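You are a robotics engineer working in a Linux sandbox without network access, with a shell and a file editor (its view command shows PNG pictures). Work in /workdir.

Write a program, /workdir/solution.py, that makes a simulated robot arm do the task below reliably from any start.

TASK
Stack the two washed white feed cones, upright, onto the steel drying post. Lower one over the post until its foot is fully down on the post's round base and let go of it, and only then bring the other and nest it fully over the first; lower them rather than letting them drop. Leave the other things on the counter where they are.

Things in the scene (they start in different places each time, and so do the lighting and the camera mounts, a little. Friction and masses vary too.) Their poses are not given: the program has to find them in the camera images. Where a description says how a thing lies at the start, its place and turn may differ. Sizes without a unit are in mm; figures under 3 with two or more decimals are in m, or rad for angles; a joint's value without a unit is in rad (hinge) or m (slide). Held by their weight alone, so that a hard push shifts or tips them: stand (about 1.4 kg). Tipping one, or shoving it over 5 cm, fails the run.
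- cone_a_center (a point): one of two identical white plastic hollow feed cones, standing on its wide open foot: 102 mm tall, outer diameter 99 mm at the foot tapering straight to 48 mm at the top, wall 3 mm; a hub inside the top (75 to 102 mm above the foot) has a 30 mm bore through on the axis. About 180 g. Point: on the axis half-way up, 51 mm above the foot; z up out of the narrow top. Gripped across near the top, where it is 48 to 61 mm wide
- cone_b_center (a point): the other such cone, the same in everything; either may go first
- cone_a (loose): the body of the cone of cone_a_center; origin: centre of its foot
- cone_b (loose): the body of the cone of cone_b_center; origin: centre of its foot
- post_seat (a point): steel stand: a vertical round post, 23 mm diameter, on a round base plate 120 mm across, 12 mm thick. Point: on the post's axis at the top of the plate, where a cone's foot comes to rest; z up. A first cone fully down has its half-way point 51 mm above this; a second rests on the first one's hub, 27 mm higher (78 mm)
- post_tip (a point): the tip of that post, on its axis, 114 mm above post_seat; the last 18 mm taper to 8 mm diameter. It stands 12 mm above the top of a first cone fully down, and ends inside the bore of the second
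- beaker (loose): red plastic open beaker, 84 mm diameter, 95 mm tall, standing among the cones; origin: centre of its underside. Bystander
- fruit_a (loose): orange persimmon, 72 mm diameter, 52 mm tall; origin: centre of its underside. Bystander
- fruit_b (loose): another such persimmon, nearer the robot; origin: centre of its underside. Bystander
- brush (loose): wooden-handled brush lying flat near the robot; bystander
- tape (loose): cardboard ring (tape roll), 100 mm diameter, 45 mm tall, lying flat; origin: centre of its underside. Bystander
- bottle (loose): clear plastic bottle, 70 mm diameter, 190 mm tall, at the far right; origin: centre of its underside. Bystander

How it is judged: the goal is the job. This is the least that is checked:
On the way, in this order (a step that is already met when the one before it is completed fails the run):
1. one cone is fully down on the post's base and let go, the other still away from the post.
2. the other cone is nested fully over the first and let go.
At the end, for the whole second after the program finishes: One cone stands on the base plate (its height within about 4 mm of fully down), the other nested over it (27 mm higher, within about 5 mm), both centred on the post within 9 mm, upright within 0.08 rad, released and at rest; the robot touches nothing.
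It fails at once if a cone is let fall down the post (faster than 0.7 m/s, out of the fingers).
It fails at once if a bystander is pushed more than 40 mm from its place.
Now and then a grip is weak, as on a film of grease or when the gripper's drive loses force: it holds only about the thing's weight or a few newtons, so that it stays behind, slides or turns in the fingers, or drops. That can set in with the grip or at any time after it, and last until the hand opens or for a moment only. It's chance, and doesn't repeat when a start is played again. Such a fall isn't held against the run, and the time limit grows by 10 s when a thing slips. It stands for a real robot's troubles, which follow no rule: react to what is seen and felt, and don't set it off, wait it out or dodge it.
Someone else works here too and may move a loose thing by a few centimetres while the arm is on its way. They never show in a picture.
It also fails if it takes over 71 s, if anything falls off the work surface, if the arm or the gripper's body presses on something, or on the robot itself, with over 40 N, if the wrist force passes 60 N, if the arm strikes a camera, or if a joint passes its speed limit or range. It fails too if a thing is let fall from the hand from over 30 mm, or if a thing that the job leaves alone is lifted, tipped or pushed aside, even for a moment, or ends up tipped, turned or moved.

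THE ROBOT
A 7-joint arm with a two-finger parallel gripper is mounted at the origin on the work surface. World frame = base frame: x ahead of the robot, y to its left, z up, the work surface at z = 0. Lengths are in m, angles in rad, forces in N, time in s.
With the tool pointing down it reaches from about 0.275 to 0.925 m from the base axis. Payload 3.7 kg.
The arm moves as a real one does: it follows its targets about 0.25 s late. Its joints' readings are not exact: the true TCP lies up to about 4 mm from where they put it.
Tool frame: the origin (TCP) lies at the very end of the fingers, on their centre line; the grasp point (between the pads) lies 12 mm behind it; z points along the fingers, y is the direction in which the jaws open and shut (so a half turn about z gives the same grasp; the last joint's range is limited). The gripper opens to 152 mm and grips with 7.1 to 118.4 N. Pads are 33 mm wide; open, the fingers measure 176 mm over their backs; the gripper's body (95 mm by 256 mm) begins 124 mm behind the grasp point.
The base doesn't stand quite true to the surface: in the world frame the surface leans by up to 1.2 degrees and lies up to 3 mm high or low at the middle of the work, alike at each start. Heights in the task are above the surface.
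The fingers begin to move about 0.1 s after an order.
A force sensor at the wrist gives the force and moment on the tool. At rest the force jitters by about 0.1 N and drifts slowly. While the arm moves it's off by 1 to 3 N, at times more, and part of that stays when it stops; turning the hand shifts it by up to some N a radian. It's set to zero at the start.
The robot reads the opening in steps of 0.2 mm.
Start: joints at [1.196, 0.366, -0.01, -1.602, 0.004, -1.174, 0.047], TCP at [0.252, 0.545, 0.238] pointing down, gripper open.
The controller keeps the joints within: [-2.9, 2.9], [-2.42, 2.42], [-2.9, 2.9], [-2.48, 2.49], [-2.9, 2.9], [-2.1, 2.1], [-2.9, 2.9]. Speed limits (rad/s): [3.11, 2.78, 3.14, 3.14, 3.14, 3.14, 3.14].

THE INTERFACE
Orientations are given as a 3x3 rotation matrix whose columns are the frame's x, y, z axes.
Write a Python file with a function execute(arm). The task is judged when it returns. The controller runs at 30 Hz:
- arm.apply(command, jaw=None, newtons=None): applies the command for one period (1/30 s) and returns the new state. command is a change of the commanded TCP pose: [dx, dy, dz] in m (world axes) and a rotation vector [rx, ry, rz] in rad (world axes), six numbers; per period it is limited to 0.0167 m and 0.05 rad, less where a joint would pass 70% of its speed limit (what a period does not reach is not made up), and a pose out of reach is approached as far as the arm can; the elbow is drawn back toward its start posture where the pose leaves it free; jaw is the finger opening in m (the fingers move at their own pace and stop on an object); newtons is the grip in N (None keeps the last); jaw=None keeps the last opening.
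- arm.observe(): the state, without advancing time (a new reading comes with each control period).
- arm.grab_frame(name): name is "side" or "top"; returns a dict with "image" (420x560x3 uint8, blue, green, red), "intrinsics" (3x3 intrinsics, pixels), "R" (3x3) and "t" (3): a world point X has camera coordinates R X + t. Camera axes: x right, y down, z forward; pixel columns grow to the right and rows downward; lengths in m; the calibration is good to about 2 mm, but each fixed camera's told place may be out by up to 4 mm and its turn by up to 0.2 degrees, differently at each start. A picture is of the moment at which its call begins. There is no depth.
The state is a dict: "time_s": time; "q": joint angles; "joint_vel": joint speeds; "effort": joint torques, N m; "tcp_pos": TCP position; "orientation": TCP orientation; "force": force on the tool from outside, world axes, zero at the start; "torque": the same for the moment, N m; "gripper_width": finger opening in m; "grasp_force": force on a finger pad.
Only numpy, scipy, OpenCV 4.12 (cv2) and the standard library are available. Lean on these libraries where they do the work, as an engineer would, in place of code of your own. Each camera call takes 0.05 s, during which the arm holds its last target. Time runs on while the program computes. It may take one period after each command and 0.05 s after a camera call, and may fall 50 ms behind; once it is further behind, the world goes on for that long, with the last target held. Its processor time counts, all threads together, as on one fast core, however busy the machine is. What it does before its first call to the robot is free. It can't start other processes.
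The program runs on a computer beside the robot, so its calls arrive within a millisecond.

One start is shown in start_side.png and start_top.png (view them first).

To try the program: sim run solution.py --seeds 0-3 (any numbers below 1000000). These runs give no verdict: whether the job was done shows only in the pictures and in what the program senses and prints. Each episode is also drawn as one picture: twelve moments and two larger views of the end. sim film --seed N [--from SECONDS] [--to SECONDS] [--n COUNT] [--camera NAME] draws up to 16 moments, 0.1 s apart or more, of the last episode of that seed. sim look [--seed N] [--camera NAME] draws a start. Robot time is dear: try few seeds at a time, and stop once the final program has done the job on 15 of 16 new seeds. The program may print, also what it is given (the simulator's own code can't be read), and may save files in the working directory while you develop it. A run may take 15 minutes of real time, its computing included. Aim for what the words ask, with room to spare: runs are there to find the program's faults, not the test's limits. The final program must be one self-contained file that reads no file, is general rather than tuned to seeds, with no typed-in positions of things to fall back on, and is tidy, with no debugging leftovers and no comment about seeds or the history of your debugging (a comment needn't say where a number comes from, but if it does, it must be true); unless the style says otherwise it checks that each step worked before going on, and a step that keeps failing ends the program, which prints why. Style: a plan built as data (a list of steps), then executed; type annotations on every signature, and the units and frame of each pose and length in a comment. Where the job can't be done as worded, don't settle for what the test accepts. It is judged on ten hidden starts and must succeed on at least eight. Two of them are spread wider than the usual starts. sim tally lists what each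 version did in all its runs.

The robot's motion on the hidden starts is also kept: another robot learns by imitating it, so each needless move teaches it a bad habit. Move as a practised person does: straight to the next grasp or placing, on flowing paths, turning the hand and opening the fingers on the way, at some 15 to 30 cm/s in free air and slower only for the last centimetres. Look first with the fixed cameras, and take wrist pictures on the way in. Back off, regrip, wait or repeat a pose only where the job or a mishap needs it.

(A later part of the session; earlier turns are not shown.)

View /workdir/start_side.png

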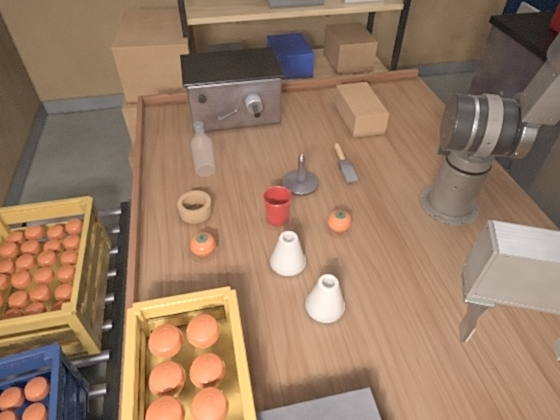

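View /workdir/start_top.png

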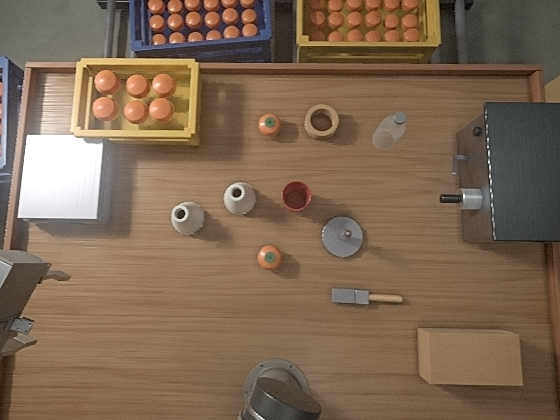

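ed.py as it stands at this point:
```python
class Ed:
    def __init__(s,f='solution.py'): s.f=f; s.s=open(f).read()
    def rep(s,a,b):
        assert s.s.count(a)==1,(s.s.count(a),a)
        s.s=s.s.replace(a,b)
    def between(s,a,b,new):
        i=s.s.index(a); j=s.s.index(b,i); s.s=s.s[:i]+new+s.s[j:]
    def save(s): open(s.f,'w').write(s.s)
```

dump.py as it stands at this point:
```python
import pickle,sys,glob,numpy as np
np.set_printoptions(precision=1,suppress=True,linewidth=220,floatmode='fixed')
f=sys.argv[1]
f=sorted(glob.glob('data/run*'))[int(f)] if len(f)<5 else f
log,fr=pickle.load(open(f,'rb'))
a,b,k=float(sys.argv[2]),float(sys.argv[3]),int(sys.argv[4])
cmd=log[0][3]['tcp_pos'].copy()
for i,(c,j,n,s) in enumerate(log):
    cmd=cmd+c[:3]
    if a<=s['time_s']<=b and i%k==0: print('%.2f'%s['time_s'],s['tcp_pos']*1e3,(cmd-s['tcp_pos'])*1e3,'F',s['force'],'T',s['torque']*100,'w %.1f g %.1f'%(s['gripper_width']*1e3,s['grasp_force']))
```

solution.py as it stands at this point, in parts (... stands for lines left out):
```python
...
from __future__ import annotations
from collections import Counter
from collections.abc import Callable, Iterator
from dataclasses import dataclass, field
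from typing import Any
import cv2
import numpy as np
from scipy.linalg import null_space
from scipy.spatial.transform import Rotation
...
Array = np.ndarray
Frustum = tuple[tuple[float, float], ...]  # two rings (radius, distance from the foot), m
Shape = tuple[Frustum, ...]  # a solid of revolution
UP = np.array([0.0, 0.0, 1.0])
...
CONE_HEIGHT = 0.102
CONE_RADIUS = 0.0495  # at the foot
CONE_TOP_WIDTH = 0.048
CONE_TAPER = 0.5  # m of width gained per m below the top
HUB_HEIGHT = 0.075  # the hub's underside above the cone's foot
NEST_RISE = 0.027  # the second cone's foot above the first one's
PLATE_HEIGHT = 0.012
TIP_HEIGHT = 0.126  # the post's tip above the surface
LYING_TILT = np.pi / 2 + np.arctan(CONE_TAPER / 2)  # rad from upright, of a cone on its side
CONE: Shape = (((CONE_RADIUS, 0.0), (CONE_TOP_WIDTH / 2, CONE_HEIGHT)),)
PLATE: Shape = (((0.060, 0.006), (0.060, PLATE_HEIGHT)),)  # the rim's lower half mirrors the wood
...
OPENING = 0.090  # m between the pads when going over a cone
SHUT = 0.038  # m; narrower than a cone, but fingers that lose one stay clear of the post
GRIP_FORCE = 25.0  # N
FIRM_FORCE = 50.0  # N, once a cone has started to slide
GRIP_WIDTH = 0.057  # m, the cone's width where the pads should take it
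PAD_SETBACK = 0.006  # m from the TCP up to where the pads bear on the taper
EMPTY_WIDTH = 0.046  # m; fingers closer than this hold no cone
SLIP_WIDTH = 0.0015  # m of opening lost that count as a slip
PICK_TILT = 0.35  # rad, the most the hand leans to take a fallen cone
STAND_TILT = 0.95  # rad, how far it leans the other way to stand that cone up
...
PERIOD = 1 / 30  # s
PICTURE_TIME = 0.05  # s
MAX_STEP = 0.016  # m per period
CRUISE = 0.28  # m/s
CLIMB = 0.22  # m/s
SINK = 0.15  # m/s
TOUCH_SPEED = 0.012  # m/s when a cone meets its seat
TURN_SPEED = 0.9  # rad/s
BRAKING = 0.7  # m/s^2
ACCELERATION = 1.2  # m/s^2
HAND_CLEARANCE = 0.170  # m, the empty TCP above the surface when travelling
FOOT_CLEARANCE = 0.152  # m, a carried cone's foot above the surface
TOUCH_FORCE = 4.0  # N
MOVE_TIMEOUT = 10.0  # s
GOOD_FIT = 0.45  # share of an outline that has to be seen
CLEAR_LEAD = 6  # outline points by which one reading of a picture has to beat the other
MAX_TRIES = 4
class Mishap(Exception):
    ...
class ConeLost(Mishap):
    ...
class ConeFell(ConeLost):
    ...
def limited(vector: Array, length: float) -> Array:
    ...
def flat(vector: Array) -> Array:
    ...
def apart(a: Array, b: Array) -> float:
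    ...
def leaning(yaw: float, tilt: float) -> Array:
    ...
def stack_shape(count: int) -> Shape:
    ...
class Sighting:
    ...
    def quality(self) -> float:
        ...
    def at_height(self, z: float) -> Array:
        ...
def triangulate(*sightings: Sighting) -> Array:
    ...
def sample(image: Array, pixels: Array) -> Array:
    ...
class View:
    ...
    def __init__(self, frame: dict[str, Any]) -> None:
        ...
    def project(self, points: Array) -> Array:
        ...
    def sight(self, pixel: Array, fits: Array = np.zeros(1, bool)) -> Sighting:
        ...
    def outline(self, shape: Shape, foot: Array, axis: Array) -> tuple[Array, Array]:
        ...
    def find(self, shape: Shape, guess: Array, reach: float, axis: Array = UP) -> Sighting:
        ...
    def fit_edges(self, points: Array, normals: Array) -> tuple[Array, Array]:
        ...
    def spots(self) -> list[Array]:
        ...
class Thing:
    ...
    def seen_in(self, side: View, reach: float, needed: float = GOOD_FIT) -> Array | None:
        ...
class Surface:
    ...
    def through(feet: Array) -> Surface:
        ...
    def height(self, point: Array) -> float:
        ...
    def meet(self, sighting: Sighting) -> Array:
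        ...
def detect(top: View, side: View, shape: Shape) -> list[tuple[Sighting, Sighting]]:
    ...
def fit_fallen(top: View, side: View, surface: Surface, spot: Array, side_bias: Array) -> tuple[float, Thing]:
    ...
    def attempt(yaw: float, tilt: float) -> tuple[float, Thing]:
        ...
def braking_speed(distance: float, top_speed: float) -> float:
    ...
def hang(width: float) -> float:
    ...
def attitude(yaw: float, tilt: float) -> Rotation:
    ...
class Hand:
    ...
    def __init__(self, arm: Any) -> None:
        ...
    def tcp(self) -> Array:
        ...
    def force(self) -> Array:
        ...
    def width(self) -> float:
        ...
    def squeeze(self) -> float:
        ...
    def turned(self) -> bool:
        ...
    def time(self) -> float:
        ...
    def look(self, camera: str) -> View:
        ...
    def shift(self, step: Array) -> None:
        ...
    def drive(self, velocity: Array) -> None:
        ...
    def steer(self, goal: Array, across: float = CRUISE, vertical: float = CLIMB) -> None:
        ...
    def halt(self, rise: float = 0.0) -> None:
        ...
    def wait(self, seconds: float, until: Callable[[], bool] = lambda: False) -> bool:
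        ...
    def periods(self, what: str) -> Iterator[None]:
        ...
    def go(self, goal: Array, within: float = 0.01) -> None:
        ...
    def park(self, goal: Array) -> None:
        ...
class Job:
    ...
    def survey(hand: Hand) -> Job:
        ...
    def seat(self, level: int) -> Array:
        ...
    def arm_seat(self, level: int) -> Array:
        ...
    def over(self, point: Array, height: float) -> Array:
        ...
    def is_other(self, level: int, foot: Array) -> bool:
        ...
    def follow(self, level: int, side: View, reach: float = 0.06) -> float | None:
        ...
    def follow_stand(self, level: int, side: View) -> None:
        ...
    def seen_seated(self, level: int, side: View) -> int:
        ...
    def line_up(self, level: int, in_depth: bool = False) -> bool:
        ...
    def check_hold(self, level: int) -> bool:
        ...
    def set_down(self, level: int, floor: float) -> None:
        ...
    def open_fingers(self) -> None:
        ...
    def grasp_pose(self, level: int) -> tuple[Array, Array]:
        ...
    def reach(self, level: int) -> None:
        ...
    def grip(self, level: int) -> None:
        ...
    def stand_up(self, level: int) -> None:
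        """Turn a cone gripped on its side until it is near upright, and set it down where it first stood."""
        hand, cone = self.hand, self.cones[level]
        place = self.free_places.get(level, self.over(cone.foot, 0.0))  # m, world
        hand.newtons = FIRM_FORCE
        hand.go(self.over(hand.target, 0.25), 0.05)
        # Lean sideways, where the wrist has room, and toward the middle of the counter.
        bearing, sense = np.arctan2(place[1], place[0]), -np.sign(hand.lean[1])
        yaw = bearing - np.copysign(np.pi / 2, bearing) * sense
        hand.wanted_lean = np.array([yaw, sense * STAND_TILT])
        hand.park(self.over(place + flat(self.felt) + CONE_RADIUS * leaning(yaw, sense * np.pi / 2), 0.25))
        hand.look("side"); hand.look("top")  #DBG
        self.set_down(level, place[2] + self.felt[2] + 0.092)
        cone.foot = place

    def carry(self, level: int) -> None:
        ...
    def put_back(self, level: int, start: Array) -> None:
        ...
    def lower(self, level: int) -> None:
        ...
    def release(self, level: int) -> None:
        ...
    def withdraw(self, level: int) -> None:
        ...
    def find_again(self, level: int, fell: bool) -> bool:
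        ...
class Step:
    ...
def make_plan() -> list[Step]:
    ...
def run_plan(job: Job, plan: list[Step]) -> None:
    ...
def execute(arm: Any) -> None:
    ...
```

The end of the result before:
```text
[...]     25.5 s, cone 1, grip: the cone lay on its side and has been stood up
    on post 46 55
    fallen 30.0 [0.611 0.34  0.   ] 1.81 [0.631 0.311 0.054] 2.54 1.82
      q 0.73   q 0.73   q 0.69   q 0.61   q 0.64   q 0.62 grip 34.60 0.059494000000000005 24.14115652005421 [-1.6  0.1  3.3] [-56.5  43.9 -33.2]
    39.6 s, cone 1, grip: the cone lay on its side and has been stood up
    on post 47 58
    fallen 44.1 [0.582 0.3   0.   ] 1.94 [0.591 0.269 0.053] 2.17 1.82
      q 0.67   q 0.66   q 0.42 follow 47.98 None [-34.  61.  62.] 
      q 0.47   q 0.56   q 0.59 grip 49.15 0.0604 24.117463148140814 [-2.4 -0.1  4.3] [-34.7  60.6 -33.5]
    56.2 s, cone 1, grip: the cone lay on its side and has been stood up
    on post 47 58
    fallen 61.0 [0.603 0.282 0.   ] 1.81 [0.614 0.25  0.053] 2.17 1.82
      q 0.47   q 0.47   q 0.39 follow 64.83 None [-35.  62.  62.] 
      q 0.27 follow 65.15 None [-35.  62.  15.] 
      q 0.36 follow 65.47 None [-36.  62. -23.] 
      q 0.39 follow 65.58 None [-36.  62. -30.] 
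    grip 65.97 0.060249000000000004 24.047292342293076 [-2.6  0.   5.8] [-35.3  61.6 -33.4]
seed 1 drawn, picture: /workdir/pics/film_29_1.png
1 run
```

```bash
cd /workdir; sim film --seed 1 --from 17.5 --to 26.5 --n 16
```

```text
picture: /workdir/pics/part_0_1.png
```

View /workdir/pics/part_0_1.png

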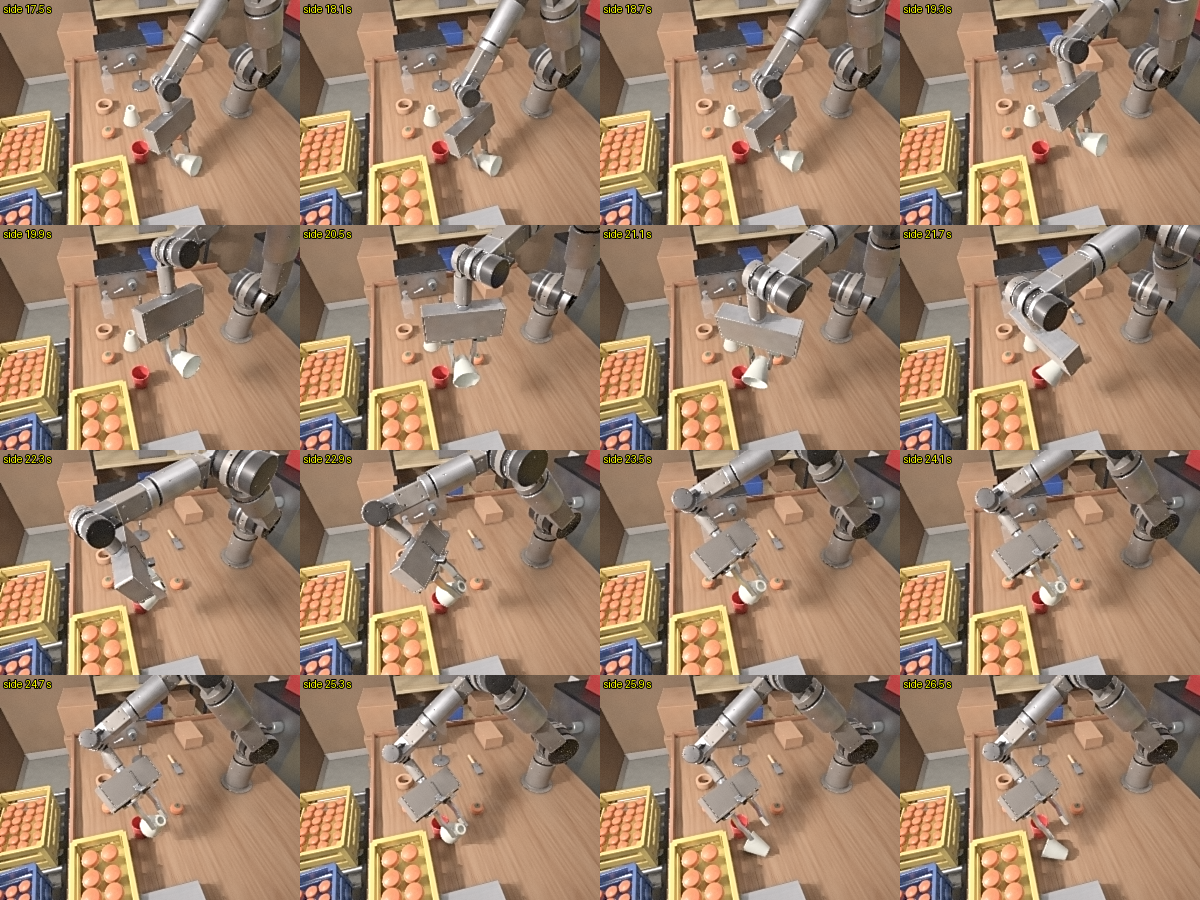

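```bash
cd /workdir; python3 - <<'E'
from ed import Ed
e=Ed()
e.rep("        hand.park(self.over(place + flat(self.felt) + CONE_RADIUS","        # The rim lands under the TCP, and the cone rights itself about that point.\n        hand.park(self.over(place + flat(self.felt) - CONE_RADIUS")
e.save()
E
(cat solution.py; echo "YAW=1.1;TILT=-1.0;SPOT=[0.42,0.33,0]"; cat topple.py rec.py) > dev.py; sim run dev.py --seeds 1; sim film --seed 1 --from 23 --to 28 --n 12; python3 dump.py -1 23.5 27.5 4
```

View /workdir/pics/part_1_1.png

```text
seed 1: ran (48.1 s, 0.08 s of it while the program computed)
  peaks (forces smoothed over 0.04 s; joint_speed as a share of its limit): {'wrist_N': 13.0, 'joint_speed': 0.68}
  printed:
      q 0.77   q 0.73   q 0.69   q 0.72   q 0.72   q 0.64 grip 2.90 0.054662 24.385277655674145 [-0.1  0.3  0.7] [-0.2  1.8 80.4]
      q 0.61 follow 2.90 [-7.8  4.1  0. ] [-0.  2. 80.] 
      q 0.91 felt [ 7.6 -2.3 -2.2]
    9.5 s, cone 1, carry: toppled for the test
    on post 46 58
    fallen 14.1 [0.428 0.332 0.   ] 1.86 [0.407 0.352 0.053] -0.97 1.82
      q 0.91   q 0.88   q 0.83   q 0.81   q 0.69   q 0.72 grip 18.32 0.06115500000000001 24.692437544531458 [0.1 0.2 0.9] [ 53.3 -68.3 -32.2]
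    26.6 s, cone 1, grip: the cone lay on its side and has been stood up
    on post 46 55
    fallen 31.3 [0.561 0.326 0.   ] 1.73 [0.547 0.336 0.005] 0.0 0.0
      q 0.81   q 0.70   q 0.64   q 0.66   q 0.67   q 0.66 grip 34.03 0.05677600000000001 24.061824159143725 [ 0.7  0.  -1.6] [ 5.6 -3.2 76.5]
      q 0.56   q 0.86 felt [ 7.2 -4.  -2. ]
      q 0.56 line_up 37.38 [-3.8 -2.5  0. ] -3.3 [  0.  12. 124.]
    touch 39.33 1.2 [-0.2  0.8  5.8] [ 4.3 -3.4 -2. ] 0.05677600000000001
    on post 44 24
      q 0.72   q 0.73   q 0.72   q 0.72   q 0.70   q 0.70 grip 42.28 0.05587 24.03369366407354 [ 2.1 -0.5 -0.7] [ 3.  -3.3 77.8]
      q 0.70 follow 42.28 [-3.7  0.4  0. ] [ 3. -3. 78.] 
      q 0.16 felt [ 6.7 -3.7 -2.4]
      q 0.41 line_up 44.37 [-2.9  1.6  0. ] -3.2 [ 7.  9. 90.]
    touch 45.75 -0.6 [-1.2  0.4 10.7] [ 3.6 -2.9 -2.4] 0.05587
    on post 51 42
    Both cones are on the post after 46.7 s.
    /workdir/data/run_1799218530573765461.pkl
seed 1 drawn, picture: /workdir/pics/film_30_1.png
1 run
picture: /workdir/pics/part_1_1.png
23.52 [516.1 383.7 256.0] [-5.3  9.6 -0.7] F [-0.3 -0.5 -2.3] T [-171.8 -129.4    1.9] w 60.7 g 48.8
23.65 [516.5 384.8 255.9] [-5.7  8.5 -0.6] F [-1.3 -0.2 -2.0] T [-176.7 -124.5   -0.5] w 60.7 g 48.8
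23.78 [516.4 385.8 255.6] [-5.6  7.5 -0.4] F [-0.5  0.1 -1.9] T [-180.9 -121.5   -2.2] w 60.7 g 48.8
23.92 [516.6 386.1 255.7] [-5.8  7.2 -0.4] F [-0.7 -0.4 -2.0] T [-183.5 -120.2    0.1] w 60.7 g 48.8
24.15 [517.3 387.8 256.2] [ -6.4   5.5 -15.9] F [-0.6  0.2 -0.7] T [-174.4 -114.3   -2.6] w 60.7 g 48.8
24.28 [517.6 387.8 251.4] [ -6.8   5.5 -24.4] F [-0.3 -0.1 -1.6] T [-183.6 -115.9   -0.8] w 60.7 g 48.8
24.42 [517.8 387.0 242.0] [ -6.9   6.3 -28.4] F [-0.4 -0.1 -1.1] T [-177.9 -111.8   -0.6] w 60.7 g 48.8
24.55 [517.5 386.5 226.8] [ -6.6   6.8 -26.5] F [-0.4 -0.1 -2.3] T [-184.8 -115.7   -1.1] w 60.7 g 48.8
24.68 [517.1 386.2 211.6] [ -6.3   7.1 -24.6] F [-0.3  0.4 -2.1] T [-186.9 -119.9   -1.2] w 60.7 g 48.8
24.82 [517.1 386.2 197.7] [ -6.2   7.2 -24.1] F [-0.5  0.3 -2.2] T [-184.8 -118.6   -1.0] w 60.7 g 48.8
24.95 [517.1 386.1 184.3] [ -6.2   7.2 -24.0] F [-0.4  0.3 -2.2] T [-185.8 -118.4    0.5] w 60.7 g 48.8
25.08 [517.0 386.1 171.0] [ -6.2   7.2 -24.0] F [ 0.1  0.3 -1.3] T [-185.6 -119.0   -1.1] w 60.7 g 48.8
25.22 [517.0 386.1 157.6] [ -6.2   7.3 -24.0] F [-0.3  0.2 -1.8] T [-185.9 -117.8   -0.2] w 60.7 g 48.8
25.35 [517.0 386.0 144.3] [ -6.2   7.3 -22.3] F [-0.7 -0.1 -2.1] T [-185.9 -118.0    0.3] w 60.7 g 48.8
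25.48 [516.9 386.0 131.9] [ -6.1   7.3 -18.2] F [-0.6 -0.3 -2.4] T [-188.2 -119.4    1.4] w 60.7 g 48.8
25.62 [516.9 386.0 121.7] [ -6.0   7.3 -14.1] F [-0.4  0.3 -2.3] T [-187.9 -120.7   -2.0] w 60.7 g 48.8
25.75 [516.9 386.0 114.0] [ -6.0   7.3 -10.7] F [-0.5  0.2 -2.4] T [-187.7 -119.0   -0.1] w 60.7 g 48.8
25.88 [516.9 386.0 108.2] [-6.0  7.3 -8.0] F [-0.3  0.2 -2.3] T [-186.7 -118.7   -1.5] w 60.7 g 48.8
26.02 [516.9 386.0 103.9] [-6.0  7.3 -6.2] F [-0.6  0.1 -1.9] T [-186.6 -118.9   -0.3] w 60.7 g 48.8
26.15 [516.9 386.0 100.6] [-6.0  7.3 -5.3] F [-0.5  0.0 -2.2] T [-185.7 -116.8   -0.9] w 60.7 g 48.8
26.28 [516.9 386.0  97.8] [-6.0  7.3 -4.9] F [-0.4 -0.0 -2.0] T [-185.6 -118.5   -0.8] w 60.7 g 48.8
26.42 [516.8 386.1  95.4] [-6.0  7.2 -4.9] F [-0.5 -0.7  1.2] T [-128.2  -82.3   -0.5] w 60.7 g 49.2
26.55 [516.1 386.8  95.0] [-5.3  6.5  0.7] F [-0.7 -1.1  7.8] T [-28.2  -4.5  10.6] w 61.2 g 25.1
26.68 [516.5 386.2  93.8] [-5.7  7.1 -0.3] F [-0.5  0.0  0.1] T [-152.9  -98.5    0.9] w 75.2 g 0.0
26.82 [516.4 386.0  93.6] [-5.6  7.3 -0.0] F [-0.5 -0.2  0.2] T [-149.6  -96.8   -0.9] w 88.9 g 0.0
26.95 [516.4 386.0  93.4] [-5.6  7.3  0.2] F [-0.4  0.1  0.3] T [-149.1  -97.0   -1.8] w 90.0 g 0.0
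27.08 [516.5 386.1  93.2] [-5.6  7.3  0.3] F [-0.4 -0.2  0.1] T [-151.0  -96.8   -1.0] w 90.0 g 0.0
27.22 [516.4 386.0  93.1] [-5.6  7.3  0.5] F [-0.4 -0.1  0.1] T [-149.9  -96.6   -1.8] w 90.0 g 0.0
27.35 [516.4 386.0  93.0] [-5.6  7.3  0.6] F [-0.6 -0.1  0.6] T [-149.8  -95.7    0.2] w 90.0 g 0.0
```

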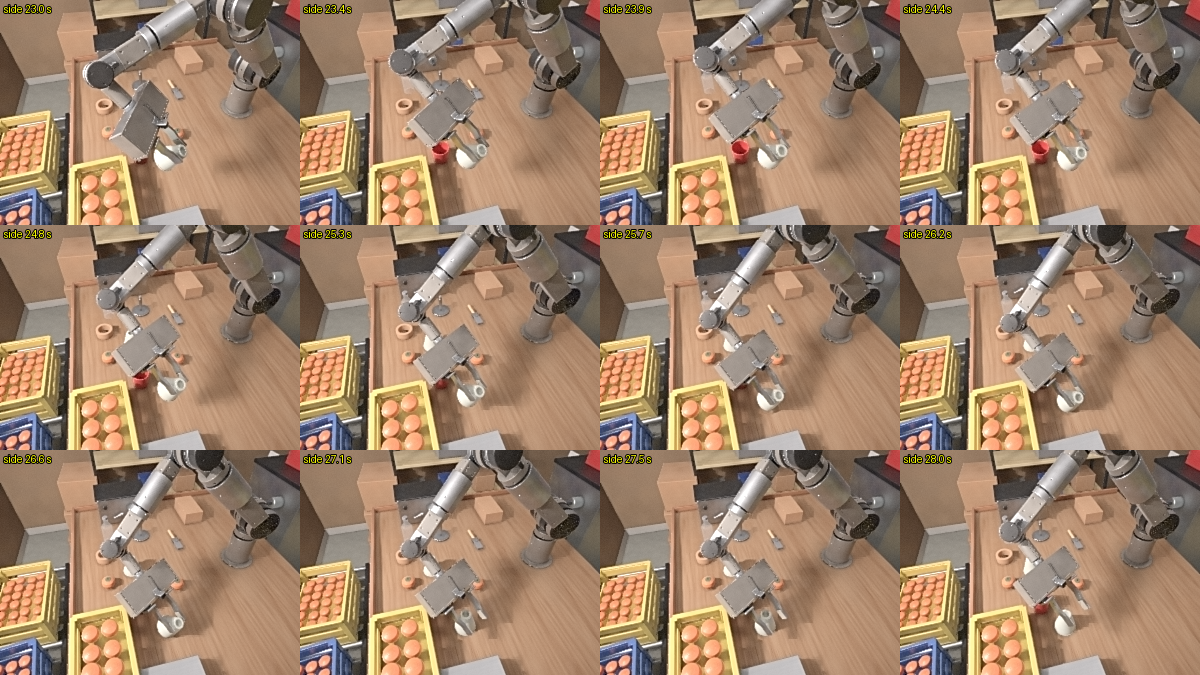

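```bash
cd /workdir; cat > drop.py <<'E'

# ---- test harness: force the fingers open for a moment ----
_shift=Hand.shift; _S={'n':0,'job':None}
_grip=Job.grip
def grip(self,level):
    _grip(self,level); _S['job']=self; _S['level']=level
Job.grip=grip
class _Open:
    def __init__(s,arm): s.arm=arm
    def __getattr__(s,k): return getattr(s.arm,k)
    def apply(s,c,jaw=None,newtons=None):
        j=_S['job']
        if j and _S['level']==LEVEL and _S['n']<3 and (_S['n'] or WHEN(j,j.hand)):
            if not _S['n']: print('FORCED OPEN %.2f'%j.hand.time, np.round(j.hand.tcp,3))
            _S['n']+=1; jaw=0.066
        return s.arm.apply(c,jaw,newtons)
_ex0=execute
def execute(arm): _ex0(_Open(arm))
E
t(){ (cat solution.py; echo "$2"; cat drop.py rec.py) > dev$1.py; sim run dev$1.py --seeds $1 | sed -E 's/ +q [0-9.]+//g'; }
t 1 "LEVEL=0;WHEN=lambda j,h: h.tcp[1]<0.2"
t 3 "LEVEL=1;WHEN=lambda j,h: h.tcp[2]>0.2 and apart(h.tcp,j.stand.foot)<0.14"
t 7 "LEVEL=0;WHEN=lambda j,h: apart(h.tcp,j.stand.foot)<0.02 and h.tcp[2]<0.135"
```

```text
seed 1: ran (40.41 s, 0.07 s of it while the program computed)
  peaks (forces smoothed over 0.04 s; joint_speed as a share of its limit): {'wrist_N': 23.53, 'joint_speed': 0.56}
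  printed:
 grip 2.90 0.054662 24.385277655674145 [-0.1  0.3  0.7] [-0.2  1.8 80.4]
 follow 2.90 [-7.8  4.1  0. ] [-0.  2. 80.] 
 felt [ 7.6 -2.3 -2.2]
    FORCED OPEN 4.22 [0.545 0.192 0.242]
    WEAK 4.35 0.057229 0.0
    4.5 s, cone 1, carry: the cone slipped out of the fingers
    on post 47 56
    fallen 7.3 [0.431 0.029 0.   ] 1.72 [0.453 0.047 0.049] -2.54 1.82
 grip 11.43 0.065081 23.539467612522103 [2.5 0.8 9.9] [-57.3 -44.5 -31.9]
    18.8 s, cone 1, grip: the cone lay on its side and has been stood up
    on post 46 56
    fallen 23.6 [0.561 0.357 0.   ] 1.78 [0.546 0.351 0.006] 0.0 0.0
 grip 26.27 0.056474 24.11786339142136 [ 0.7  0.  -1. ] [ 6.  -3.  76.5]
 felt [ 7.  -3.  -2.5]
 line_up 29.69 [-4.  -3.8  0. ] -3.3 [  1.  10. 122.]
    touch 31.64 1.2 [-0.4  0.4  5.2] [ 4.7 -5.3 -2.5] 0.056474
    on post 45 21
 grip 34.62 0.056323000000000005 24.04428182006312 [ 1.4 -0.4 -1. ] [ 3.8 -5.6 77.1]
 follow 34.62 [-2.  -0.4  0. ] [ 4. -6. 77.] 
 felt [ 5.8 -5.3 -2.3]
 line_up 36.71 [-2.8  0.4  0. ] -2.8 [ 7.  9. 90.]
    touch 38.06 0.1 [-1.   0.2 10.6] [ 3.2 -4.6 -2.3] 0.056323000000000005
    on post 52 41
    Both cones are on the post after 39.0 s.
    /workdir/data/run_1799218705090080661.pkl
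seed 1 drawn, picture: /workdir/pics/film_31_1.png
1 run
seed 3: ran (44.35 s, 0.4 s of it while the program computed)
  peaks (forces smoothed over 0.04 s; joint_speed as a share of its limit): {'wrist_N': 11.24, 'joint_speed': 0.44}; upsets: ['cone_a was moved 25 mm at 3.5 s']
  printed:
 grip 4.30 0.055266 24.39514770511323 [0.1 0.4 1.1] [ 0.8  0.8 79.8]
 felt [ 0.4  0.9 -1.7]
 line_up 6.38 [-0.2 -3.   0. ] 0.2 [  5.  -9. 113.]
    touch 8.40 1.6 [-1.  -0.9  7.9] [ 0.5  0.8 -1.7] 0.055266
    on post 56 42
 follow 10.42 [-13.   21.7   0. ] [ 38. 221. 177.] 
 grip 12.28 0.055266 24.194033440253406 [-0.6  0.9 -0.6] [ 2.   2.4 78.7]
 felt [ 0.8  3.  -2.8]
    FORCED OPEN 14.63 [0.596 0.083 0.24 ]
    WEAK 14.77 0.057833 0.0
    15.0 s, cone 2, carry: the cone slipped out of the fingers
    on post 38 62
    on post 37 61
    fallen 17.8 [ 0.58  -0.014  0.   ] 1.86 [0.587 0.019 0.048] -1.93 1.82
 grip 22.44 0.063722 24.265523277729308 [-0.3 -0.4  0.4] [-26.7 -69.6 -32. ]
    28.8 s, cone 2, grip: the cone lay on its side and has been stood up
    on post 34 56
    fallen 32.3 [ 0.388 -0.156  0.   ] 0.28 [ 0.403 -0.125  0.017] -2.62 0.35
    fallen 32.3 [ 0.557 -0.572  0.   ] 0.12 [ 0.546 -0.597 -0.002] 0.0 0.0
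    fallen 32.3 [ 0.527 -0.108  0.   ] 0.31 [ 0.552 -0.075  0.017] 0.36 0.35
    on post 36 61
    fallen 34.6 [ 0.524 -0.319  0.   ] 1.86 [ 0.524 -0.332 -0.001] 0.0 0.0
 grip 37.80 0.057078000000000004 24.19261076267958 [-0.8  0.6 -0.3] [ 3.6  4.1 76.3]
 follow 37.80 [ 1.7 -1.5  0. ] [ 4.  4. 76.] 
 felt [ 1.9  5.5 -1.5]
 line_up 40.75 [ 1.  -2.5  0. ] 1.3 [ 3. -9. 83.]
    touch 42.03 1.3 [-1.   0.1  6.4] [ 2.9  5.5 -1.5] 0.057078000000000004
    on post 56 44
    Both cones are on the post after 43.0 s.
    /workdir/data/run_1799218865194135009.pkl
seed 3 drawn, picture: /workdir/pics/film_32_3.png
1 run
seed 7: ran (17.8 s)
  peaks (forces smoothed over 0.04 s; joint_speed as a share of its limit): {'wrist_N': 51.14, 'joint_speed': 0.21}
  printed:
 grip 3.80 0.056323000000000005 24.327785358473193 [0.3 0.1 0.8] [ 0.7  1.5 80.1]
 follow 3.80 [-3.4  0.7 -0. ] [ 1.  1. 80.] 
 felt [4.1 0.7 0.8]
 line_up 5.95 [-0.6 -0.8  0. ] -0.1 [  6.  -8. 109.]
    FORCED OPEN 6.67 [0.44  0.335 0.134]
    WEAK 6.80 0.058890000000000005 0.0
    7.0 s, cone 1, lower: the cone slipped out of the fingers
    on post 64 46
 grip 11.02 0.055417 24.17198524444757 [-0.8  0.9 -1.1] [ 5.1  2.  80.8]
 felt [ 3.5  3.1 -0.4]
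 line_up 13.93 [ 1.3 -0.5  0. ] 1.4 [  2. -10.  86.]
    touch 15.52 0.8 [-0.5 -0.2  8.5] [ 4.7  2.3 -0.4] 0.055417
    on post 54 39
    Both cones are on the post after 16.4 s.
    /workdir/data/run_1799218918495284160.pkl
seed 7 drawn, picture: /workdir/pics/film_33_7.png
1 run
```

```bash
cd /workdir; python3 dump.py -1 6.6 7.5 1; python3 dump.py -3 4.2 4.7 1;  python3 dump.py -3 11.1 11.9 1; sim film --seed 1 --from 4.2 --to 5.4 --n 12
```

View /workdir/pics/part_2_1.png

```text
6.60 [440.2 335.0 137.4] [ -1.3   0.3 -14.1] F [ 0.1 -0.4 -1.9] T [ 1.8  1.8 -0.1] w 56.3 g 24.0
6.63 [440.4 334.9 135.6] [ -1.5   0.4 -13.9] F [ 0.4  0.0 -1.3] T [ 1.4 -0.2  1.2] w 56.3 g 24.0
6.67 [440.4 334.9 133.7] [ -1.5   0.4 -13.7] F [ 0.3 -0.2 -1.6] T [-4.0 -6.4  0.1] w 56.3 g 24.0
6.70 [440.2 335.1 131.9] [ -1.3   0.2 -13.5] F [-0.5 -0.0 -2.1] T [4.1 1.9 0.8] w 56.3 g 24.0
6.73 [440.0 335.3 130.1] [ -1.1   0.0 -13.4] F [-0.6 -0.4 -2.1] T [1.0 1.4 1.2] w 56.3 g 24.0
6.77 [439.9 335.4 128.3] [ -1.0  -0.0 -13.3] F [-0.1 -0.2 -2.0] T [1.6 2.7 1.1] w 56.3 g 24.0
6.80 [439.8 335.5 126.6] [ -0.9  -0.2 -13.2] F [-0.4 -0.3  0.4] T [ 0.7  1.8 -1.3] w 58.9 g 0.0
6.83 [439.8 335.5 124.8] [ -0.9  -0.2 -13.2] F [-0.0 -0.3 -0.4] T [-0.0  0.0 -1.0] w 62.5 g 0.0
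6.87 [439.8 335.6 123.2] [ -0.9  -0.3 -13.2] F [-0.4  0.2  0.2] T [ 1.2 -0.0 -0.4] w 64.2 g 0.0
6.90 [439.8 335.7 121.5] [ -0.9  -0.4 -13.1] F [-0.1 -0.0 -0.2] T [-0.8 -1.5  0.1] w 62.5 g 0.0
6.93 [439.7 335.7 119.7] [ -0.8  -0.4 -13.1] F [-0.3 -0.3 -0.2] T [-1.4  1.2 -0.6] w 58.0 g 0.0
6.97 [439.7 335.7 118.0] [ -0.8  -0.4 -12.7] F [-0.4 -0.0  0.4] T [-0.8  1.2  0.6] w 51.8 g 0.0
7.00 [439.7 335.7 116.3] [ -0.7  -0.4 -11.4] F [ 1.6 -1.1  2.4] T [-14.5 -32.9   2.2] w 45.5 g 4.7
7.03 [439.8 335.9 115.3] [-0.9 -0.6  1.0] F [-6.4 -0.1 47.3] T [ -5.6 183.2  -3.9] w 44.7 g 27.0
7.07 [439.9 335.9 114.9] [-1.0 -0.5  1.4] F [-6.6  0.5 58.9] T [ 22.3 210.7  -6.5] w 44.7 g 30.9
7.10 [439.9 335.8 114.8] [-1.0 -0.5  1.5] F [-5.8  0.8 54.6] T [ 25.6 189.9  -5.9] w 44.8 g 30.5
7.13 [440.1 335.8 114.6] [-1.2 -0.5  1.7] F [ 2.3 -2.5 14.3] T [-51.6 -18.0   4.1] w 47.3 g 8.0
7.17 [440.5 335.8 114.6] [-1.6 -0.5  1.7] F [ 2.5 -1.0 12.8] T [-29.4 -34.3   2.9] w 52.4 g 6.2
7.20 [440.5 335.5 114.5] [-1.5 -0.2  1.9] F [-1.2 -1.7 -1.5] T [-19.1  13.6   1.7] w 58.7 g 0.0
7.23 [440.4 335.7 114.5] [-1.5 -0.4  1.8] F [0.6 0.6 1.9] T [  5.0 -10.6   0.7] w 65.7 g 0.0
7.27 [440.1 335.8 114.4] [-1.2 -0.5  1.9] F [-0.7 -0.2 -0.5] T [-2.9  9.1  1.9] w 72.9 g 0.0
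7.30 [440.0 336.0 114.5] [-1.1 -0.6  1.9] F [0.3 0.5 0.7] T [ 5.6 -3.0  0.5] w 80.3 g 0.0
7.33 [439.8 336.0 114.4] [-0.9 -0.7  1.9] F [ 0.0 -0.1 -0.2] T [-2.3  2.2 -0.1] w 85.2 g 0.0
7.37 [439.7 336.1 114.5] [-0.8 -0.7  1.9] F [-0.1  0.4  0.0] T [0.2 0.1 0.2] w 87.6 g 0.0
7.40 [439.7 336.1 114.5] [-0.8 -0.8  1.8] F [0.2 0.3 0.0] T [ 1.4 -0.0  1.3] w 88.8 g 0.0
7.43 [439.6 336.0 114.5] [-0.7 -0.7  1.8] F [-0.1 -0.0  0.2] T [-1.9  2.7 -1.9] w 89.4 g 0.0
4.22 [545.3 192.2 241.8] [ -8.6 -68.1  -2.0] F [ 0.6 -0.8 -1.5] T [-2.7 -2.1  0.2] w 54.7 g 24.0
4.25 [544.7 182.9 242.3] [ -8.2 -68.1  -2.5] F [ 0.2 -0.6 -2.2] T [ 5.3  0.9 -1.5] w 54.7 g 24.0
4.28 [544.0 173.5 242.8] [ -7.8 -68.0  -2.9] F [ 0.4  0.4 -2.3] T [3.6 2.1 1.1] w 54.7 g 24.0
4.32 [543.3 164.0 243.1] [ -7.3 -67.9  -3.3] F [ 0.9 -0.3 -2.2] T [ 3.5  1.5 -0.5] w 54.7 g 24.0
4.35 [542.6 154.6 243.4] [ -6.9 -67.7  -3.6] F [ 1.0 -0.0  1.1] T [ 4.1 -1.8  1.6] w 57.2 g 0.0
4.38 [541.9 145.1 243.7] [ -6.5 -67.5  -5.2] F [0.4 0.6 1.0] T [ 0.8 -0.3 -0.6] w 61.5 g 0.0
4.42 [541.3 135.6 243.9] [ -6.1 -66.9  -8.0] F [-0.3 -0.5  1.0] T [-2.6 11.0  0.8] w 63.7 g 0.0
4.45 [541.0 126.3 243.9] [ -6.0 -66.5 -11.0] F [-0.4  0.0  1.0] T [ 0.7  3.9 -2.0] w 62.4 g 0.0
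4.48 [540.8 117.0 243.7] [ -6.1 -66.3 -12.9] F [0.0 0.4 1.0] T [-0.2 -2.2  0.4] w 57.8 g 0.0
4.52 [540.7 107.8 243.2] [ -6.3 -66.3 -13.1] F [0.9 0.4 1.0] T [ 0.7 -0.3 -0.7] w 51.8 g 0.0
4.55 [540.5  98.6 242.4] [ -6.3 -66.1 -11.7] F [1.5 0.1 1.2] T [-1.0 -0.7  0.2] w 45.3 g 0.0
4.58 [540.1  89.4 241.3] [ -6.0 -56.9   1.0] F [ 0.7 -0.5  0.7] T [-0.4 -1.8  0.0] w 41.7 g 0.0
4.62 [539.6  80.3 240.5] [ -5.7 -55.5   1.8] F [ 0.7 -0.7 -1.0] T [-8.3 -0.4 -1.0] w 39.9 g 0.0
4.65 [539.0  71.6 240.3] [ -5.3 -53.2   2.1] F [ 0.4 -1.6 -0.6] T [-9.6  8.1 -0.1] w 39.0 g 0.0
4.68 [538.8  63.5 240.6] [ -5.2 -50.2   1.7] F [ 0.5 -1.3 -0.9] T [-8.9  1.5  0.6] w 41.5 g 0.0
11.16 [397.2   2.5  18.1] [-0.7 -1.0  0.6] F [-0.1 -0.0 -0.6] T [-44.1  60.8   1.7] w 90.0 g 0.0
11.19 [397.1   2.4  18.0] [-0.6 -0.9  0.8] F [-0.4  0.0 -0.3] T [-45.2  62.0  -0.2] w 90.0 g 0.0
11.22 [397.1   2.4  17.9] [-0.6 -0.9  0.8] F [-0.4 -0.3 -0.0] T [-42.8  61.3   0.5] w 90.0 g 0.0
11.26 [397.1   2.5  17.9] [-0.5 -1.0  0.8] F [-0.1  0.1 -0.2] T [-44.3  61.4  -0.3] w 87.4 g 0.0
11.29 [397.1   2.5  17.9] [-0.6 -1.0  0.8] F [ 0.2 -0.1 -0.1] T [-43.2  58.6  -0.2] w 82.3 g 0.0
11.32 [397.0   2.3  17.9] [-0.5 -0.8  0.8] F [ 1.9 -1.4 -0.8] T [-87.5  16.7 -27.5] w 76.1 g 0.9
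11.36 [396.6   2.2  17.8] [-0.1 -0.7  0.9] F [-0.6  0.6 -0.0] T [-42.8  63.0   0.5] w 69.2 g 0.1
11.39 [396.4   2.2  17.8] [ 0.2 -0.7  1.0] F [1.5 1.0 4.5] T [12.8 -8.6  2.3] w 65.1 g 24.0
11.43 [396.1   2.1  17.7] [ 0.4 -0.5  1.0] F [2.5 0.8 9.9] T [ 40.7 -90.8  -9.2] w 65.1 g 23.5
11.46 [395.9   2.0  17.7] [ 0.6 -0.5  2.3] F [ 3.4  1.4 15.7] T [  93.3 -162.7  -10.8] w 64.6 g 47.4
11.49 [395.8   1.9  17.7] [ 0.8 -0.4  5.0] F [ 4.2  1.6 19.0] T [ 120.8 -211.2  -10.3] w 64.6 g 47.2
11.53 [395.5   1.8  17.7] [ 1.1 -0.3  9.0] F [ 5.5  1.7 24.7] T [ 162.5 -297.4  -17.6] w 64.6 g 46.8
11.56 [394.9   1.7  17.7] [ 1.6 -0.2 14.4] F [ 6.7  0.1 22.9] T [ 108.3 -299.1  -34.4] w 64.6 g 47.0
11.59 [393.6   1.6  17.8] [ 3.0 -0.0 20.9] F [1.4 0.3 1.4] T [-24.3   3.5  -7.0] w 64.6 g 48.3
11.62 [392.0   1.4  18.4] [ 4.6  0.1 27.7] F [ 0.3 -0.9 -3.1] T [-64.5  69.7  -3.5] w 64.6 g 48.6
11.66 [390.2   1.5  19.6] [ 6.3 -0.0 33.8] F [-2.5 -0.9 -4.3] T [-64.7 108.9   5.4] w 64.6 g 48.6
11.69 [388.9   1.9  21.7] [ 7.6 -0.4 39.0] F [-2.0 -0.1 -4.6] T [-59.8  98.5   4.1] w 64.6 g 48.6
11.72 [388.3   2.3  24.9] [ 8.2 -0.8 43.2] F [-1.3 -0.6 -3.5] T [-58.5  89.4   4.7] w 64.6 g 48.6
11.76 [388.4   2.4  28.9] [ 8.2 -0.9 46.5] F [-0.3 -0.3 -3.2] T [-58.5  86.3   2.7] w 64.6 g 48.6
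11.79 [388.7   2.6  33.7] [ 7.8 -1.1 49.0] F [-0.1  0.2 -3.4] T [-59.2  79.2   3.1] w 64.6 g 48.6
11.82 [389.3   2.7  39.0] [ 7.3 -1.2 51.0] F [-0.0  0.2 -2.8] T [-59.0  78.0   0.2] w 64.6 g 48.6
11.86 [389.8   2.9  44.8] [ 6.7 -1.4 52.5] F [-0.9  0.0 -2.1] T [-59.4  78.2   0.4] w 64.6 g 48.6
11.89 [390.4   3.2  51.0] [ 6.2 -1.7 53.7] F [-0.5  0.6 -1.8] T [-57.4  75.3   0.8] w 64.6 g 48.6
picture: /workdir/pics/part_2_1.png
```

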